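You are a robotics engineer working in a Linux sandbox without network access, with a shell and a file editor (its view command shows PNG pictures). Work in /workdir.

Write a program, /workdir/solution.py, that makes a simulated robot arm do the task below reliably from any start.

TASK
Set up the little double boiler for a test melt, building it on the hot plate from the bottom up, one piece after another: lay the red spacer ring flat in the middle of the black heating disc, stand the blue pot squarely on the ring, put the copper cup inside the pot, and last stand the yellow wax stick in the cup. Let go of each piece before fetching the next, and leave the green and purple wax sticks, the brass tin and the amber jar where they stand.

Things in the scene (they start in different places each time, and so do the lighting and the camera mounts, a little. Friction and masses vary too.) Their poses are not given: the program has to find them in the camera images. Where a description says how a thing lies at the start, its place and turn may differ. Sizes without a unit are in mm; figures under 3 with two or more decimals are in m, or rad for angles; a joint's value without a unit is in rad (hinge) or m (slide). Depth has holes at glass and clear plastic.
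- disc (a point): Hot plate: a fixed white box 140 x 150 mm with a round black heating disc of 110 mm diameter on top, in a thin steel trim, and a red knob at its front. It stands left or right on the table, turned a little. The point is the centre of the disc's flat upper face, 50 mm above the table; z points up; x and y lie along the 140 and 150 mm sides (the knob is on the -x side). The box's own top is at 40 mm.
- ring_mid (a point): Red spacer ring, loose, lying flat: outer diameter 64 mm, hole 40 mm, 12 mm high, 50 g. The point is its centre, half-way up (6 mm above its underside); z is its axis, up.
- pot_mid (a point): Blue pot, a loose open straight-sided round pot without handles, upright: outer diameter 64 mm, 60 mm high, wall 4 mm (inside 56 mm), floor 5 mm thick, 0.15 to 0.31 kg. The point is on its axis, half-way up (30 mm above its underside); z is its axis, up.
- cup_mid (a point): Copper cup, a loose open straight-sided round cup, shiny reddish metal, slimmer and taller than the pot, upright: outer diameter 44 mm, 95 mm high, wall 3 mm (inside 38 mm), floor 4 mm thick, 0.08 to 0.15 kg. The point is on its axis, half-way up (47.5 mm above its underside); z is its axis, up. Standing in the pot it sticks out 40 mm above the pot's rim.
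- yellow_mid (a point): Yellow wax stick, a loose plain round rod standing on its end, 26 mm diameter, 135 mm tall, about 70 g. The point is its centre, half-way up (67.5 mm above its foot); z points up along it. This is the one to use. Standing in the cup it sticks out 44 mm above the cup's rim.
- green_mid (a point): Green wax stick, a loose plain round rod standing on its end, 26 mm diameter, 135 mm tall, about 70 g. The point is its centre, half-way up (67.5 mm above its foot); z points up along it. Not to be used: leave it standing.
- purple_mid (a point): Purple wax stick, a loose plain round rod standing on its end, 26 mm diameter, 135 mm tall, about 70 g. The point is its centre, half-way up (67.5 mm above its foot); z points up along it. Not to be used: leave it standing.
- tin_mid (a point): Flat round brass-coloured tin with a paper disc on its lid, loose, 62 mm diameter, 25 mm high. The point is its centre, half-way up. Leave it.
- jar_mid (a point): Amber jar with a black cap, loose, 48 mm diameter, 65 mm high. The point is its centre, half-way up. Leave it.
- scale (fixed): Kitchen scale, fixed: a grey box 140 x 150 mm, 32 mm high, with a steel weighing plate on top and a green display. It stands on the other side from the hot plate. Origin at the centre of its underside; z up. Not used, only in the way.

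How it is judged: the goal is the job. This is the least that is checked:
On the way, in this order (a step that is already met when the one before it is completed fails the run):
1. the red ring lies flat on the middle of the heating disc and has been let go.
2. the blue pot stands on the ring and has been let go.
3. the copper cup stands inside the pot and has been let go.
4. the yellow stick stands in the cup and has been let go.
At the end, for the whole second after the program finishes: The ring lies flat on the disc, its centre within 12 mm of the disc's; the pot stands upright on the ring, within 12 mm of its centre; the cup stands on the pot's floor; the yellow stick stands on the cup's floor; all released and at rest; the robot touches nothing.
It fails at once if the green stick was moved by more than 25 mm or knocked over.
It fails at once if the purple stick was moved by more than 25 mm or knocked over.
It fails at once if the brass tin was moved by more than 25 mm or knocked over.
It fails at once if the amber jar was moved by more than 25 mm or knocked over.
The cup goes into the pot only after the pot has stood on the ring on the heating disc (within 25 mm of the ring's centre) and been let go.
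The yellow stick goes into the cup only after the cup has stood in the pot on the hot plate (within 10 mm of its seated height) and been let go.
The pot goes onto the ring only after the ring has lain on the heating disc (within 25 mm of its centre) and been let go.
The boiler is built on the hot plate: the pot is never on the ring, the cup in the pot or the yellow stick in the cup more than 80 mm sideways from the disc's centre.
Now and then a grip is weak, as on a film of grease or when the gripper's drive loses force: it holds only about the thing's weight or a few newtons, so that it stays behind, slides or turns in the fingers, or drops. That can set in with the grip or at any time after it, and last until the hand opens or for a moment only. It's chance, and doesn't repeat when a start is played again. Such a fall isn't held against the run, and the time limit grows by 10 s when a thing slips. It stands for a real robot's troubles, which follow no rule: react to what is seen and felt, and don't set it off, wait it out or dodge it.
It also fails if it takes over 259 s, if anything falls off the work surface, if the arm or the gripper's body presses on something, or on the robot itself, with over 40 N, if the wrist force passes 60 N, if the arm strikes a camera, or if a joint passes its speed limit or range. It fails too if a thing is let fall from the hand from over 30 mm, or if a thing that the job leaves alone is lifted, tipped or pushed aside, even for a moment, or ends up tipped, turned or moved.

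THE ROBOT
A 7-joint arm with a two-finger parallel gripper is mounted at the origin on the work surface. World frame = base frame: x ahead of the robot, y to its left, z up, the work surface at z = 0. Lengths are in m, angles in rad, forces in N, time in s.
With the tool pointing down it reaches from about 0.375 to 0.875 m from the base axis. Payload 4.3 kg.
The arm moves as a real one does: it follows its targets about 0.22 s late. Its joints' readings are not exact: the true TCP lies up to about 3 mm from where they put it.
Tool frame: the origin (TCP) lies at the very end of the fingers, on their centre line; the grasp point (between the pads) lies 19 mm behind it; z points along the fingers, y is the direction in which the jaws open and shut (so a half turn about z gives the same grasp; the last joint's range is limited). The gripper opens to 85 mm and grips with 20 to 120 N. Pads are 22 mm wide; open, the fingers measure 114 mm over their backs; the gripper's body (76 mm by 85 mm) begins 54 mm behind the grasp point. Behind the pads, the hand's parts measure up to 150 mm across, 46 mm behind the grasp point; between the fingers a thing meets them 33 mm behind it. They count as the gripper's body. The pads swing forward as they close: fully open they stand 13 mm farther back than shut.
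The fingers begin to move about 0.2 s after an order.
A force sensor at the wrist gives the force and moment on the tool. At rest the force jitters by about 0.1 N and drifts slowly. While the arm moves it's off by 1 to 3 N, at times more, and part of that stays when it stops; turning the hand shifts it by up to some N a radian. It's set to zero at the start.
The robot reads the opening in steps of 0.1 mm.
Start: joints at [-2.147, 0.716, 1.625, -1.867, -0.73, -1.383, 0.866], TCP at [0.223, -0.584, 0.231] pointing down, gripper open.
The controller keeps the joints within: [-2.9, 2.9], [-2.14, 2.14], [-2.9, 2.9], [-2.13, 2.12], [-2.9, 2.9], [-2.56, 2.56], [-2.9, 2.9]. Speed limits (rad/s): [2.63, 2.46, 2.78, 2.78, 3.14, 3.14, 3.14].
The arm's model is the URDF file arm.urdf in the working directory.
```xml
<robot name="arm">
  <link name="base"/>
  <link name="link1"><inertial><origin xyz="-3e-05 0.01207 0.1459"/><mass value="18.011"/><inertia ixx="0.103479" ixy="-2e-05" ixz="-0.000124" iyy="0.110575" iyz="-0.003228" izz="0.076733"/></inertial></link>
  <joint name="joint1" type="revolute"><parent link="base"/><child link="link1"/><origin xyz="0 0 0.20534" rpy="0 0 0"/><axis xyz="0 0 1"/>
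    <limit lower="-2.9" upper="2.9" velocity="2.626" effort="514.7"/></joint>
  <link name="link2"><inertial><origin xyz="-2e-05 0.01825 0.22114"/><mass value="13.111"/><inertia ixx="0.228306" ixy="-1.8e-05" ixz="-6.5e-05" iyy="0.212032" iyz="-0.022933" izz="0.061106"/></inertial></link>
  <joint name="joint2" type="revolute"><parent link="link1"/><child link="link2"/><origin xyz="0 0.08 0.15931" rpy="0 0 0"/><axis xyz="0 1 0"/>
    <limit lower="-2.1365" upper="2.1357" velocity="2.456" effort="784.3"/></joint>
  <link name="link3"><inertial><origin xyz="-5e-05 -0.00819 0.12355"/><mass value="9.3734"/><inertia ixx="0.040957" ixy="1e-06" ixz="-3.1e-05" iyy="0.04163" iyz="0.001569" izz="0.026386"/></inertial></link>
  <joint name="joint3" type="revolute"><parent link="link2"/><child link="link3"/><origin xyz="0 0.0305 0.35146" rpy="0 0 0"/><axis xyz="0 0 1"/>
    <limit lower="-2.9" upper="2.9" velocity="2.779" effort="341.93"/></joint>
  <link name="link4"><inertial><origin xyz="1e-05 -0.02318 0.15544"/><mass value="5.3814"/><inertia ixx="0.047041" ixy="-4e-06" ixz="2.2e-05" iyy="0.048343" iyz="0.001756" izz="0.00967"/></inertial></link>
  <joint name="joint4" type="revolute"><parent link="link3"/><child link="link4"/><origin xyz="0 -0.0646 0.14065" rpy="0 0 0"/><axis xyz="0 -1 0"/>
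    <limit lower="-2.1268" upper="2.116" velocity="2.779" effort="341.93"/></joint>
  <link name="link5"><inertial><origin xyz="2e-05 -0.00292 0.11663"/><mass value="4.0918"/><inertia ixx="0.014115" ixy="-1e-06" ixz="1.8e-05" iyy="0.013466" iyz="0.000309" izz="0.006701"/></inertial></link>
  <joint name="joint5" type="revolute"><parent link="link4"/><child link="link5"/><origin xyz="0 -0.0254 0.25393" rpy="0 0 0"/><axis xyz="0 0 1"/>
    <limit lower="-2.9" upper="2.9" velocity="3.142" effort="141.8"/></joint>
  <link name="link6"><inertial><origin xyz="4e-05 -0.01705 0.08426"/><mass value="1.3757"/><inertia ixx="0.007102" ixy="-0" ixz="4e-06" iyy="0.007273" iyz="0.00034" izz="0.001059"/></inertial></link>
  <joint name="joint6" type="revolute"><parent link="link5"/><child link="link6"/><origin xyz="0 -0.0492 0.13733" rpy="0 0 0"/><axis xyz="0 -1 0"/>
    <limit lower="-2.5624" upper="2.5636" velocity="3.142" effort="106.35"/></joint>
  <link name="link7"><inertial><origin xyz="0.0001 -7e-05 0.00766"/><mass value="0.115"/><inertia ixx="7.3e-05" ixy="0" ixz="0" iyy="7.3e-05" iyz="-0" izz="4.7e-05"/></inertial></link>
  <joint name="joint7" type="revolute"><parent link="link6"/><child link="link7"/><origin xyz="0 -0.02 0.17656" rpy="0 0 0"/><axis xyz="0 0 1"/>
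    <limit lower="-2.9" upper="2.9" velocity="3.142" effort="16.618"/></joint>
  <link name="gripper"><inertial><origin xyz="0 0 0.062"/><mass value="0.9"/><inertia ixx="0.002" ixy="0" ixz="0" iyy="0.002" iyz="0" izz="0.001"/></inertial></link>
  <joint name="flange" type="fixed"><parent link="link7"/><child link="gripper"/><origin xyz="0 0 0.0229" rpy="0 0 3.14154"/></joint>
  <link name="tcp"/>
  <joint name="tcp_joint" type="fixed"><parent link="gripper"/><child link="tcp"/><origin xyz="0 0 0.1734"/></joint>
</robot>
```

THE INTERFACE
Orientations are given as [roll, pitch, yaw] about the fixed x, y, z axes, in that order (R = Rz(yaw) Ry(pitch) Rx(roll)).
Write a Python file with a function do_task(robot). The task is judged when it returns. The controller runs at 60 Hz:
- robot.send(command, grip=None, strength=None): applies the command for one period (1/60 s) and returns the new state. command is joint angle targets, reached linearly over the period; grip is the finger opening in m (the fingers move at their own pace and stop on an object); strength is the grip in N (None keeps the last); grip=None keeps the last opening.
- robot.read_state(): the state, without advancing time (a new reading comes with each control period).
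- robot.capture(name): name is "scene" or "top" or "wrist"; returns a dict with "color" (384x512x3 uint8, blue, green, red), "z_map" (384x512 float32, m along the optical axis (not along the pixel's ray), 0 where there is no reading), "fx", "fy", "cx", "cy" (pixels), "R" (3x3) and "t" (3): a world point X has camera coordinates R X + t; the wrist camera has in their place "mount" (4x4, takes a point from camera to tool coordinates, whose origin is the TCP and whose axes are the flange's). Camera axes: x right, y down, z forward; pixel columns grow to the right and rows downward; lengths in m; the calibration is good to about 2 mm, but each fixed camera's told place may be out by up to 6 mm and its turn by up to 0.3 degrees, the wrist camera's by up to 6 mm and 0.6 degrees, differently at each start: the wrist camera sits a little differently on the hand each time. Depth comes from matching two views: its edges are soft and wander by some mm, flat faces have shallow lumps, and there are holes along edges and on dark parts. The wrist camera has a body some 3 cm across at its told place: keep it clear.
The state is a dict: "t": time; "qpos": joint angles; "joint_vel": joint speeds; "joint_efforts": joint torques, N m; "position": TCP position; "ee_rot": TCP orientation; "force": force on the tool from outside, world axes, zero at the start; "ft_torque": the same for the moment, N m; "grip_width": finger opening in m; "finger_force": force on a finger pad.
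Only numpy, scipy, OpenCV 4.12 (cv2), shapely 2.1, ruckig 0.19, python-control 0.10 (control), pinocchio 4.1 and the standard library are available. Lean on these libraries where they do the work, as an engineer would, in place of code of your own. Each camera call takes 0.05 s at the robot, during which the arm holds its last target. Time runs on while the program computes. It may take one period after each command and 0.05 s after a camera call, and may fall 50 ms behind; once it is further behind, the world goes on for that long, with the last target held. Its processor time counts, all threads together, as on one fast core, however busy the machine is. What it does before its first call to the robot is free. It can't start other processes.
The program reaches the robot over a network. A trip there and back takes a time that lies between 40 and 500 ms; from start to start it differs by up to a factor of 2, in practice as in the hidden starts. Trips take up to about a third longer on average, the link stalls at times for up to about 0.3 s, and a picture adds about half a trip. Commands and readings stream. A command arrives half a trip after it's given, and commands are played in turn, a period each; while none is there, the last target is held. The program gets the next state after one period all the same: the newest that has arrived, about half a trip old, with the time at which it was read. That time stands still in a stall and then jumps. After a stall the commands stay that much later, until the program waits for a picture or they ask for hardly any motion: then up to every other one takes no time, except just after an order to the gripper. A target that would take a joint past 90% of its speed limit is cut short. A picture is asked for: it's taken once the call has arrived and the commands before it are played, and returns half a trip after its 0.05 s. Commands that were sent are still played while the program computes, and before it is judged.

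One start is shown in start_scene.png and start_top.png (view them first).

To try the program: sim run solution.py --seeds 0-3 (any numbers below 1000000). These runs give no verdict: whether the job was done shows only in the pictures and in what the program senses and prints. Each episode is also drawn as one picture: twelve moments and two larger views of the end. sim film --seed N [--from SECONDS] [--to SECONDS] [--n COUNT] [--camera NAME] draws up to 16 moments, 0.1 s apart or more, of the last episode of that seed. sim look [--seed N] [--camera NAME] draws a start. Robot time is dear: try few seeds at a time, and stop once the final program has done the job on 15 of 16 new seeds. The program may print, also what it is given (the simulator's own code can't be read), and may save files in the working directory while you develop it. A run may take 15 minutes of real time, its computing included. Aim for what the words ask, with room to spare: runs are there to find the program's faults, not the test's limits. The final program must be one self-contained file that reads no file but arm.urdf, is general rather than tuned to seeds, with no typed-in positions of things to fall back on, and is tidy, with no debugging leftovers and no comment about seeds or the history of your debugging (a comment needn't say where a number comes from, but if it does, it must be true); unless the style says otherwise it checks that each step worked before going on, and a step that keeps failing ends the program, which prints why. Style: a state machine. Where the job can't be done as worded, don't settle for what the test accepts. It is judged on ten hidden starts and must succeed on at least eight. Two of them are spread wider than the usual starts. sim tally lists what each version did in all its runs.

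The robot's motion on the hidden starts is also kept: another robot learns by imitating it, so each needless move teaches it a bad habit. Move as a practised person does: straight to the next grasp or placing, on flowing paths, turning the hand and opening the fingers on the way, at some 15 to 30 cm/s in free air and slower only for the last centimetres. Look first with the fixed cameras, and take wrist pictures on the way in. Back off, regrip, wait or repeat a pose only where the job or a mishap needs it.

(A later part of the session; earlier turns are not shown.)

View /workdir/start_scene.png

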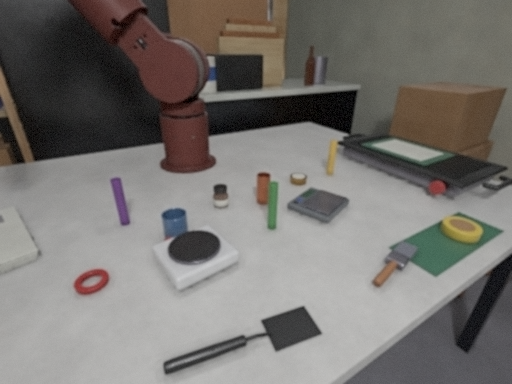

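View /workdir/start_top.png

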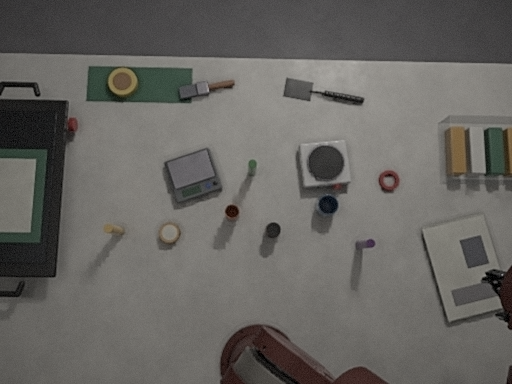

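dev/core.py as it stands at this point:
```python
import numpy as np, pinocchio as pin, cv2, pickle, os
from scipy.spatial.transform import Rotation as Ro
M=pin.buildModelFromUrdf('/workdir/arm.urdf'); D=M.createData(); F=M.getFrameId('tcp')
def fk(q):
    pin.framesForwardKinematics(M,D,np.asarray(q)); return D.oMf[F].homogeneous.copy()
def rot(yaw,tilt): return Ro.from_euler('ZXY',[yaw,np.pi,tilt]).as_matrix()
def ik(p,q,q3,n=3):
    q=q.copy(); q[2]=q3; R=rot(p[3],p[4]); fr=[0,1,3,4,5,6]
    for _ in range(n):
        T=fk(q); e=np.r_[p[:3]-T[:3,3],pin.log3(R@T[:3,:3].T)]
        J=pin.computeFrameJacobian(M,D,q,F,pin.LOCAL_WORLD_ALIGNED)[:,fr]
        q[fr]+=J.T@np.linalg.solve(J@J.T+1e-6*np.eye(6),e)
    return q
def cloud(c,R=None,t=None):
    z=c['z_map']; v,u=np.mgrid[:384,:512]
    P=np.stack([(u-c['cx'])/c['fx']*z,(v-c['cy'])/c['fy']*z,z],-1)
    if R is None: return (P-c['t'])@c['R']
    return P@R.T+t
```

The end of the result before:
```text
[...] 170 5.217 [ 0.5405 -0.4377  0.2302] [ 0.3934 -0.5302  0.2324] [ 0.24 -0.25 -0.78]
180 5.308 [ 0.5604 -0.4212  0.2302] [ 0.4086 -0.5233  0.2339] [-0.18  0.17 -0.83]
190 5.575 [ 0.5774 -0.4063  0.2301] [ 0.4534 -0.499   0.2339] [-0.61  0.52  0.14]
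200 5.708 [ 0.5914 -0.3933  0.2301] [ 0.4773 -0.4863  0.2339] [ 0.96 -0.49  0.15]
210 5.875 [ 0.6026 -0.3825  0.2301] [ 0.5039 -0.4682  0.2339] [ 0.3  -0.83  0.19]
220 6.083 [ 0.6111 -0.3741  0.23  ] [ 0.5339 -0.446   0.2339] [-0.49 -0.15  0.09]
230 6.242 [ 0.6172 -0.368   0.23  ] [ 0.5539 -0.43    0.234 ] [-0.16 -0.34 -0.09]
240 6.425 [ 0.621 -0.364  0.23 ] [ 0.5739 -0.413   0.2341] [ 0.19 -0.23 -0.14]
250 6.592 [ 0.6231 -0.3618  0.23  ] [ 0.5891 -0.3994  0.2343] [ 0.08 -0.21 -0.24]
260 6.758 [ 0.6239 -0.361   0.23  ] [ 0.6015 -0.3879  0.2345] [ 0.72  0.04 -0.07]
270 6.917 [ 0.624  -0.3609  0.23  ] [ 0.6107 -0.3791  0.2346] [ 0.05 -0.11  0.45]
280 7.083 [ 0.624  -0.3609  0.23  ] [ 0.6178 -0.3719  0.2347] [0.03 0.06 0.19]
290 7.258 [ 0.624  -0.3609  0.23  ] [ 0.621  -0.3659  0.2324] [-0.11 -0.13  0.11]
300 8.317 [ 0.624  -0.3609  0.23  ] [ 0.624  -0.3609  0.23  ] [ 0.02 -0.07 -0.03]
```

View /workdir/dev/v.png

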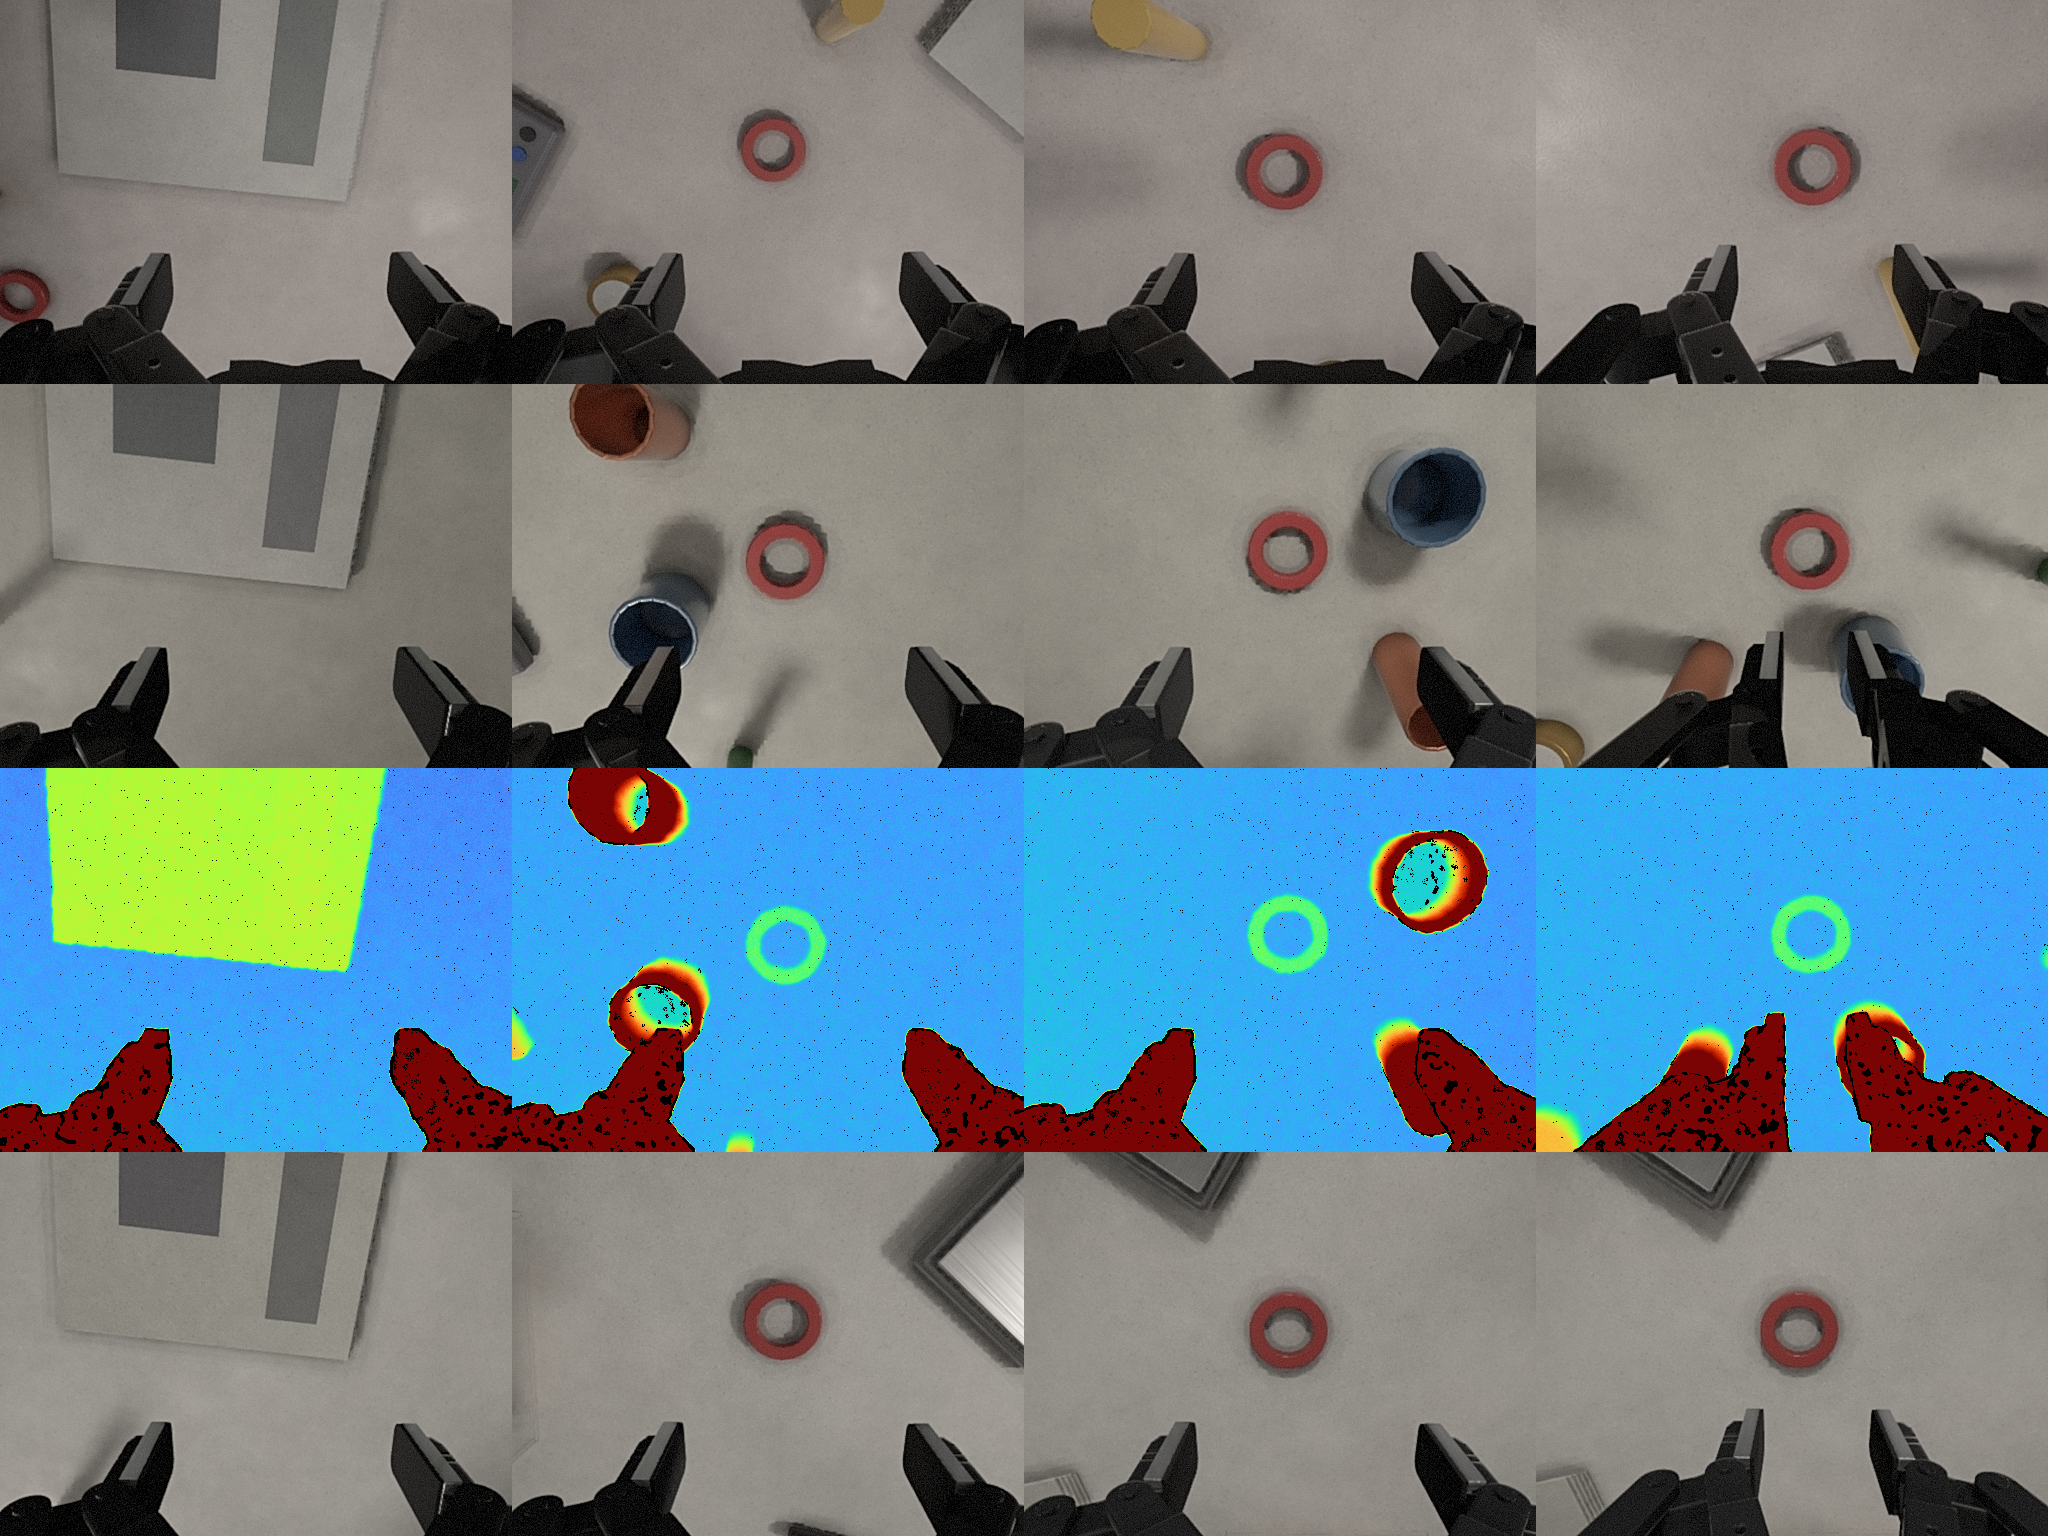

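```bash
cd /workdir; cat > dev/gt.py <<'E'
from core import *
from scipy.optimize import least_squares
from scipy.ndimage import map_coordinates
np.set_printoptions(precision=2,suppress=True,linewidth=200)
def dT(x):
    T=np.eye(4); T[:3,:3]=Ro.from_rotvec(x[3:6]).as_matrix(); T[:3,3]=x[:3]; return T
crops=[]
for i in range(3):
    caps,log=pickle.load(open(f'dev/c{i}.pk','rb')); obs=[]
    for c in caps[3:8]:
        P=cloud(c,np.eye(3),0); T=fk(c['s']['qpos'])@c['mount']; W=P@T[:3,:3].T+T[:3,3]
        col=cv2.GaussianBlur(c['color'].astype('f4'),(0,0),.8); b,g,r=col.transpose(2,0,1)
        red=(r-g); m=(r>1.5*g)&(r>50)&(W[...,2]<.025)
        n,l,st,ce=cv2.connectedComponentsWithStats(cv2.morphologyEx(m.astype('u1'),cv2.MORPH_CLOSE,np.ones((3,3)))); k=1+st[1:,4].argmax(); 
        m=(red>.5*np.median(red[l==k]))&(cv2.dilate((l==k).astype('u1'),np.ones((7,7)))>0)
        ct=max(cv2.findContours(m.astype('u1'),0,1)[0],key=len)[:,0]; e=cv2.fitEllipse(ct)
        ray=np.c_[(ct-[c['cx'],c['cy']])/c['fx'],np.ones(len(ct))]
        tb=(abs(W[...,2]-np.median(W[...,2]))<.004)&(c['z_map']>0); tb=cv2.erode(tb.astype('u1'),np.ones((3,3)))>0
        rp=P[(cv2.erode(m.astype('u1'),np.ones((5,5)))>0)&(c['z_map']>0)]
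        obs.append((fk(c['s']['qpos']),c['mount'],ray,P[tb][::200],rp))
    def mount(m,x):
        m=m.copy(); m[:3,:3]=Ro.from_rotvec(x[3:6]).as_matrix()@m[:3,:3]; m[:3,3]+=x[:3]; return m
    def res(x,split=False):
        a=[];b=[];d=[]
        for T,m,ray,P,rp in obs:
            T=T@mount(m,x); D_=ray@T[:3,:3].T; o=T[:3,3]
            h=[np.linalg.norm((o+D_*((z-o[2])/D_[:,2])[:,None])[:,:2]-x[6:8],axis=1) for z in (0,.012)]
            a.append(np.minimum(*h)-x[8]); b.append((P@T[:3,:3].T+o)[:,2]); d.append((rp@T[:3,:3].T+o).mean(0))
        return (a,b,d) if split else np.concatenate(a+b)*1e3
    x=np.zeros(9); x[8]=.032; x[6:8]=fk(caps[3]['s']['qpos'])[:2,3]
    x=least_squares(res,x,loss='soft_l1',f_scale=.5).x; a,b,d=res(x,True)
    print(i,x*1e3,[round(np.std(k)*1e3,2) for k in a],[(round(k.mean()*1e3,2),round(k.std()*1e3,2)) for k in b]); print((np.array(d)-[*x[6:8],0])*1e3)
    for c in (caps[2],caps[3],caps[5]):
        m=mount(c['mount'],x); W=cloud(c,m[:3,:3],m[:3,3]); ok=c['z_map']>0
        for sg in (-1,1):
            k=ok&(abs(W[...,0])<.007)&(W[...,2]>-.04)&(W[...,2]<-.018)&(abs(W[...,1]*sg-.043)<.004)
            k2=ok&(abs(W[...,0]-.011)<.004)&(W[...,2]>-.04)&(W[...,2]<-.018)&(abs(W[...,1]*sg-.0465)<.002)
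            print('  face y',k.sum(),np.median(W[k][:,1]).round(4),'side x',np.median(W[k2][:,0]).round(4),end='')
        Tw=fk(c['s']['qpos'])@m; Z=cloud(c,Tw[:3,:3],Tw[:3,3]); k=ok&(abs(Z[...,2])<.004); print(' plane',1e3*np.linalg.lstsq(np.c_[Z[k][:,:2]-Z[k][:,:2].mean(0),np.ones(k.sum())],Z[k][:,2],rcond=None)[0])
    c=caps[2]; m=mount(c['mount'],x); im=cv2.resize(c['color'][240:330,110:460],None,fx=5,fy=5,interpolation=cv2.INTER_CUBIC)
    for px in (-.011,.011):
      for py in (-.0427,.0427,-.05,.05):
        for pz in (-.013,-.05):
            p=(np.array([px,py,pz])-m[:3,3])@m[:3,:3]; u=p[:2]/p[2]*c['fx']+[c['cx'],c['cy']]; cv2.circle(im,tuple(((u-[110,240]+.5)*5).astype(int)),2,(0,0,255),-1)
    crops.append(im)
cv2.imwrite('dev/v.png',np.vstack(crops))
E
python3 dev/gt.py
```

View /workdir/dev/v.png

```text
0 [  -1.85   16.94   -3.16   -3.36    3.29  239.29  428.13 -338.04   30.99] [np.float64(0.47), np.float64(0.38), np.float64(0.4), np.float64(0.41), np.float64(0.42)] [(np.float64(-0.12), np.float64(0.85)), (np.float64(-0.15), np.float64(0.85)), (np.float64(0.08), np.float64(0.77)), (np.float64(0.11), np.float64(0.78)), (np.float64(0.05), np.float64(0.76))]
[[ 1.07 -0.71 11.63]
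 [-1.61  0.51 11.69]
 [-0.33 -1.72 11.96]
 [ 1.84 -0.82 12.  ]
 [ 0.8   0.99 12.01]]
  face y 205 -0.0427 side x nan  face y 825 0.0437 side x nan plane [-4.46  4.4  -1.27]
  face y 215 -0.0429 side x nan  face y 796 0.0435 side x nan plane [ 0.96  1.72 -0.05]
  face y 182 -0.0428 side x nan  face y 760 0.0437 side x nan plane [1.35 1.86 0.12]
1 [ -1.48  20.52   3.08  -5.92   2.72 290.78 389.56 211.77  30.95] [np.float64(0.51), np.float64(0.54), np.float64(0.43), np.float64(0.33), np.float64(0.45)] [(np.float64(-0.17), np.float64(0.87)), (np.float64(-0.19), np.float64(0.84)), (np.float64(0.16), np.float64(0.77)), (np.float64(0.1), np.float64(0.74)), (np.float64(0.12), np.float64(0.83))]
[[ 0.56  0.41 11.63]
 [-1.49 -1.75 11.8 ]
 [ 1.35 -1.22 12.02]
 [ 0.95  0.96 12.04]
 [-0.96  1.05 12.16]]
  face y 144 -0.0432 side x nan  face y 775 0.0439 side x nan plane [-4.58  4.43 -1.05]
  face y 111 -0.0434 side x nan  face y 746 0.0439 side x nan plane [-1.38  1.51 -0.24]
  face y 147 -0.0434 side x nan  face y 776 0.0438 side x nan plane [-1.1   1.68  0.17]
2 [   2.86   24.22    2.03    4.52    1.31  308.5   617.98 -359.88   30.7 ] [np.float64(0.52), np.float64(0.41), np.float64(0.43), np.float64(0.44), np.float64(0.34)] [(np.float64(0.07), np.float64(0.8)), (np.float64(-0.15), np.float64(0.78)), (np.float64(-0.12), np.float64(0.74)), (np.float64(0.11), np.float64(0.73)), (np.float64(0.08), np.float64(0.75))]
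[[ 1.24 -0.76 11.86]
 [-1.87  0.25 11.75]
 [-0.42 -1.82 11.76]
 [ 1.7  -0.56 11.87]
 [ 0.43  1.32 11.92]]
  face y 107 -0.043 side x nan  face y 677 0.0442 side x nan plane [-3.78  4.36 -1.61]
  face y 113 -0.0428 side x nan  face y 652 0.0442 side x nan plane [0.64 1.5  0.06]
  face y 99 -0.043 side x nan  face y 588 0.0445 side x nan plane [ 0.76  1.64 -0.1 ]
numpy/_core/fromnumeric.py:3860: RuntimeWarning: Mean of empty slice.
  return _methods._mean(a, axis=axis, dtype=dtype,
numpy/_core/_methods.py:144: RuntimeWarning: invalid value encountered in scalar divide
  ret = ret.dtype.type(ret / rcount)
```

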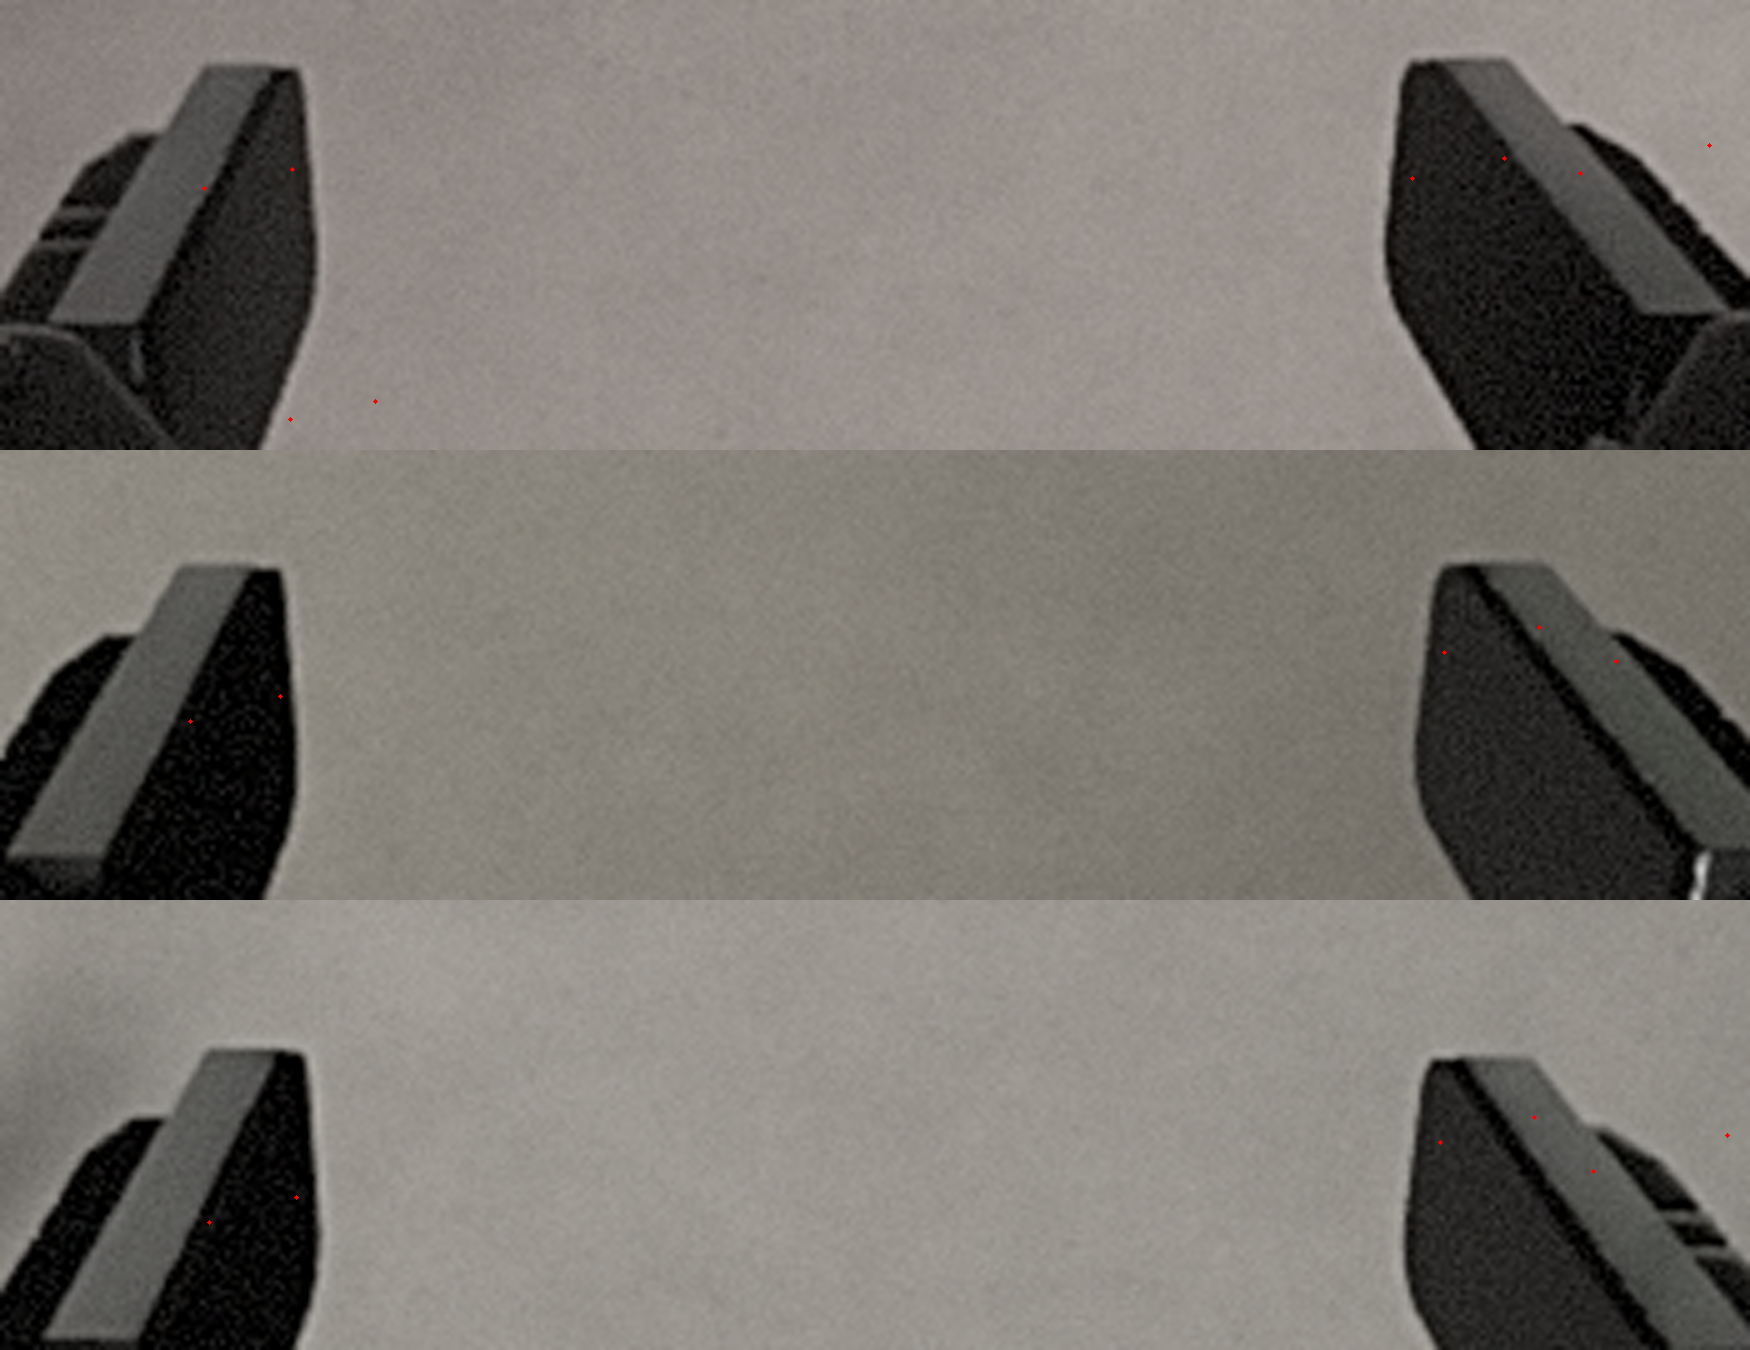

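```bash
cd /workdir; sed -i 's/np.concatenate(a+b)\*1e3/np.concatenate(a+b+[x[5:6]*30])*1e3/' dev/gt.py; python3 dev/gt.py 2>/dev/null | sed 's/np.float64//g'
```

View /workdir/dev/v.png

```text
0 [  -1.84   -1.14   -3.16   -2.95    3.65    0.    428.1  -336.42   30.99] [(0.45), (0.37), (0.4), (0.4), (0.41)] [((-0.12), (0.85)), ((-0.15), (0.85)), ((0.08), (0.78)), ((0.11), (0.78)), ((0.05), (0.76))]
[[ 1.18 -0.5  11.63]
 [-1.68  0.07 11.69]
 [ 0.09 -1.71 11.96]
 [ 1.99 -0.33 12.  ]
 [ 0.56  1.18 12.01]]
  face y 631 -0.0426 side x 0.0112  face y 846 0.0426 side x 0.0116 plane [-5.38  3.32 -1.26]
  face y 647 -0.0428 side x 0.0112  face y 804 0.0426 side x 0.0115 plane [ 0.52  1.88 -0.05]
  face y 572 -0.0427 side x 0.0112  face y 788 0.0427 side x 0.0116 plane [0.91 2.28 0.12]
1 [ -1.03  -1.66   3.08  -5.46   3.56   0.   387.81 211.6   30.95] [(0.47), (0.53), (0.43), (0.33), (0.44)] [((-0.18), (0.87)), ((-0.19), (0.85)), ((0.17), (0.78)), ((0.1), (0.74)), ((0.12), (0.84))]
[[ 0.47  0.49 11.63]
 [-0.9  -2.08 11.8 ]
 [ 1.61 -0.76 12.02]
 [ 0.63  1.22 12.04]
 [-1.25  0.71 12.16]]
  face y 714 -0.0428 side x 0.0114  face y 1038 0.0426 side x 0.0113 plane [-5.65  3.02 -1.05]
  face y 513 -0.0429 side x 0.0114  face y 1067 0.0427 side x 0.0112 plane [-1.72  1.05 -0.24]
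  face y 619 -0.0428 side x 0.0114  face y 1082 0.0427 side x 0.0112 plane [-1.66  1.38  0.18]
2 [   4.02   -0.78    2.04    4.64    0.53    0.    617.97 -361.68   30.71] [(0.49), (0.4), (0.43), (0.43), (0.34)] [((0.07), (0.8)), ((-0.15), (0.78)), ((-0.12), (0.74)), ((0.11), (0.74)), ((0.08), (0.75))]
[[ 1.35 -0.43 11.86]
 [-1.8  -0.39 11.75]
 [ 0.13 -1.87 11.76]
 [ 1.76  0.06 11.87]
 [ 0.05  1.44 11.92]]
  face y 618 -0.0425 side x 0.0116  face y 966 0.0427 side x 0.0111 plane [-4.95  3.18 -1.6 ]
  face y 611 -0.0424 side x 0.0117  face y 952 0.0427 side x 0.0111 plane [0.11 1.63 0.07]
  face y 610 -0.0424 side x 0.0116  face y 834 0.0427 side x 0.0111 plane [ 0.21  1.95 -0.1 ]
```

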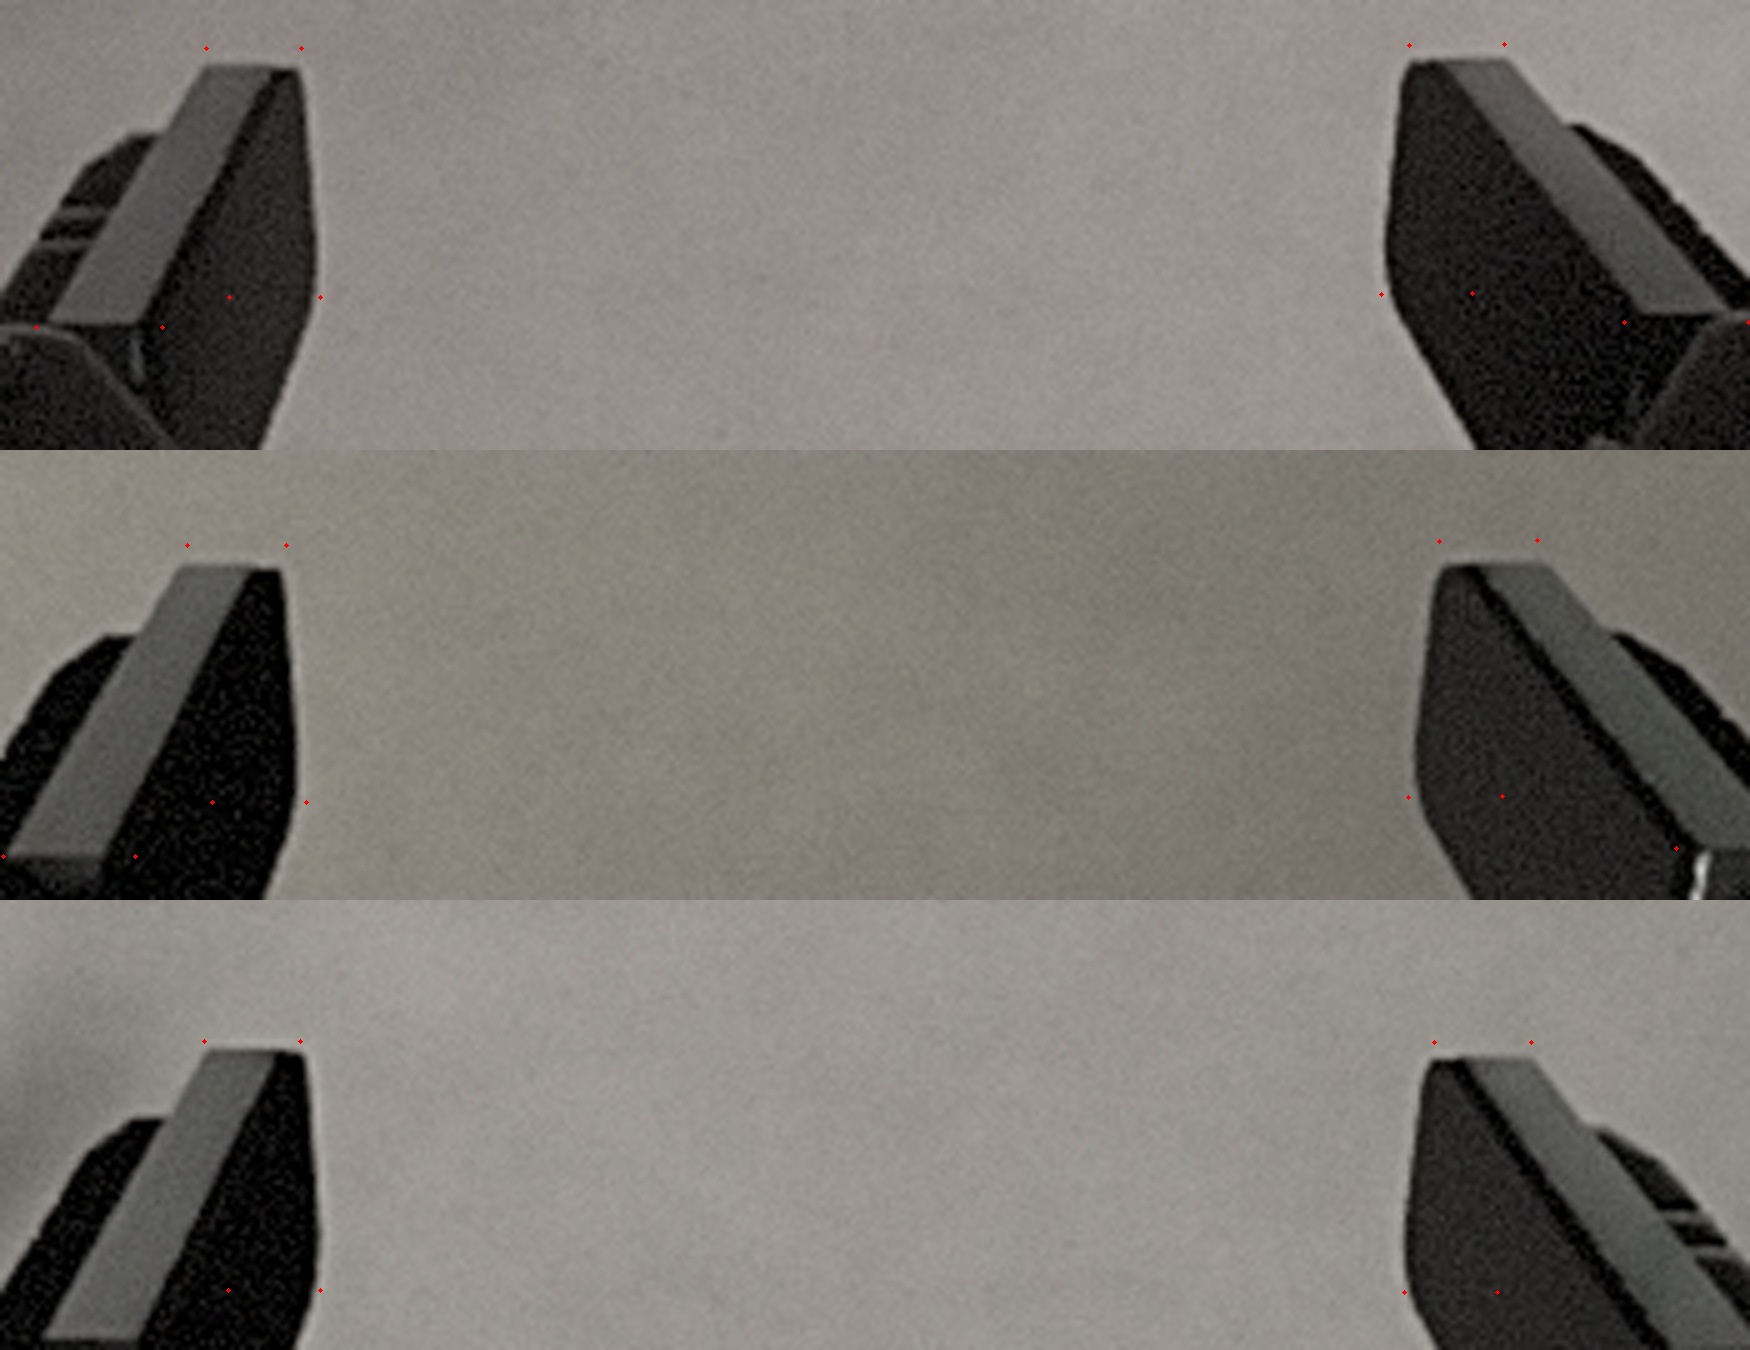

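```bash
cd /workdir; cat > dev/v3.py <<'E'
from core import *
tops=[pickle.load(open(f'dev/g{i}.pk','rb'))['top'][0] for i in range(2)]+[pickle.load(open(f'dev/c{i}.pk','rb'))[0][0] for i in range(3)]
rows=[]
for c in tops:
    W=cloud(c); col=cv2.GaussianBlur(c['color'].astype('f4'),(0,0),.8)
    m=(abs(W[...,2])<.015)&(c['z_map']>0)&(W[...,0]>.3)&(W[...,0]<.8)&(abs(W[...,1])<.5)
    wh=np.median(col[m],0); print(wh); hsv=cv2.cvtColor(col/wh,cv2.COLOR_BGR2HSV)
    h,s,v=hsv.transpose(2,0,1); hh=(h+60)%360-60
    o=np.zeros((384,512,3),'u1')+60
    k=s>.25
    o[k&(hh>-20)&(hh<7)]=(0,0,255); o[k&(hh>=7)&(hh<28)]=(0,128,255); o[k&(hh>=28)&(hh<60)]=(0,255,255); o[k&(h>190)&(h<240)]=(255,0,0)
    z=cv2.applyColorMap(np.clip((W[...,2]+.02)/.16*255,0,255).astype('u1'),cv2.COLORMAP_TURBO); z[c['z_map']==0]=0
    rows.append(np.hstack([cv2.resize(x[110:290,70:450],None,fx=1.8,fy=1.8,interpolation=0) for x in (c['color'],o,z)]))
cv2.imwrite('dev/v.png',np.vstack(rows))
E
python3 dev/v3.py
```

View /workdir/dev/v.png

```text
[144.46683 149.1495  151.44916]
[136.87686 144.29517 147.73338]
[128.13379 131.57056 137.58878]
[132.61006 139.50314 142.51631]
[121.30705  123.59912  126.130295]
```

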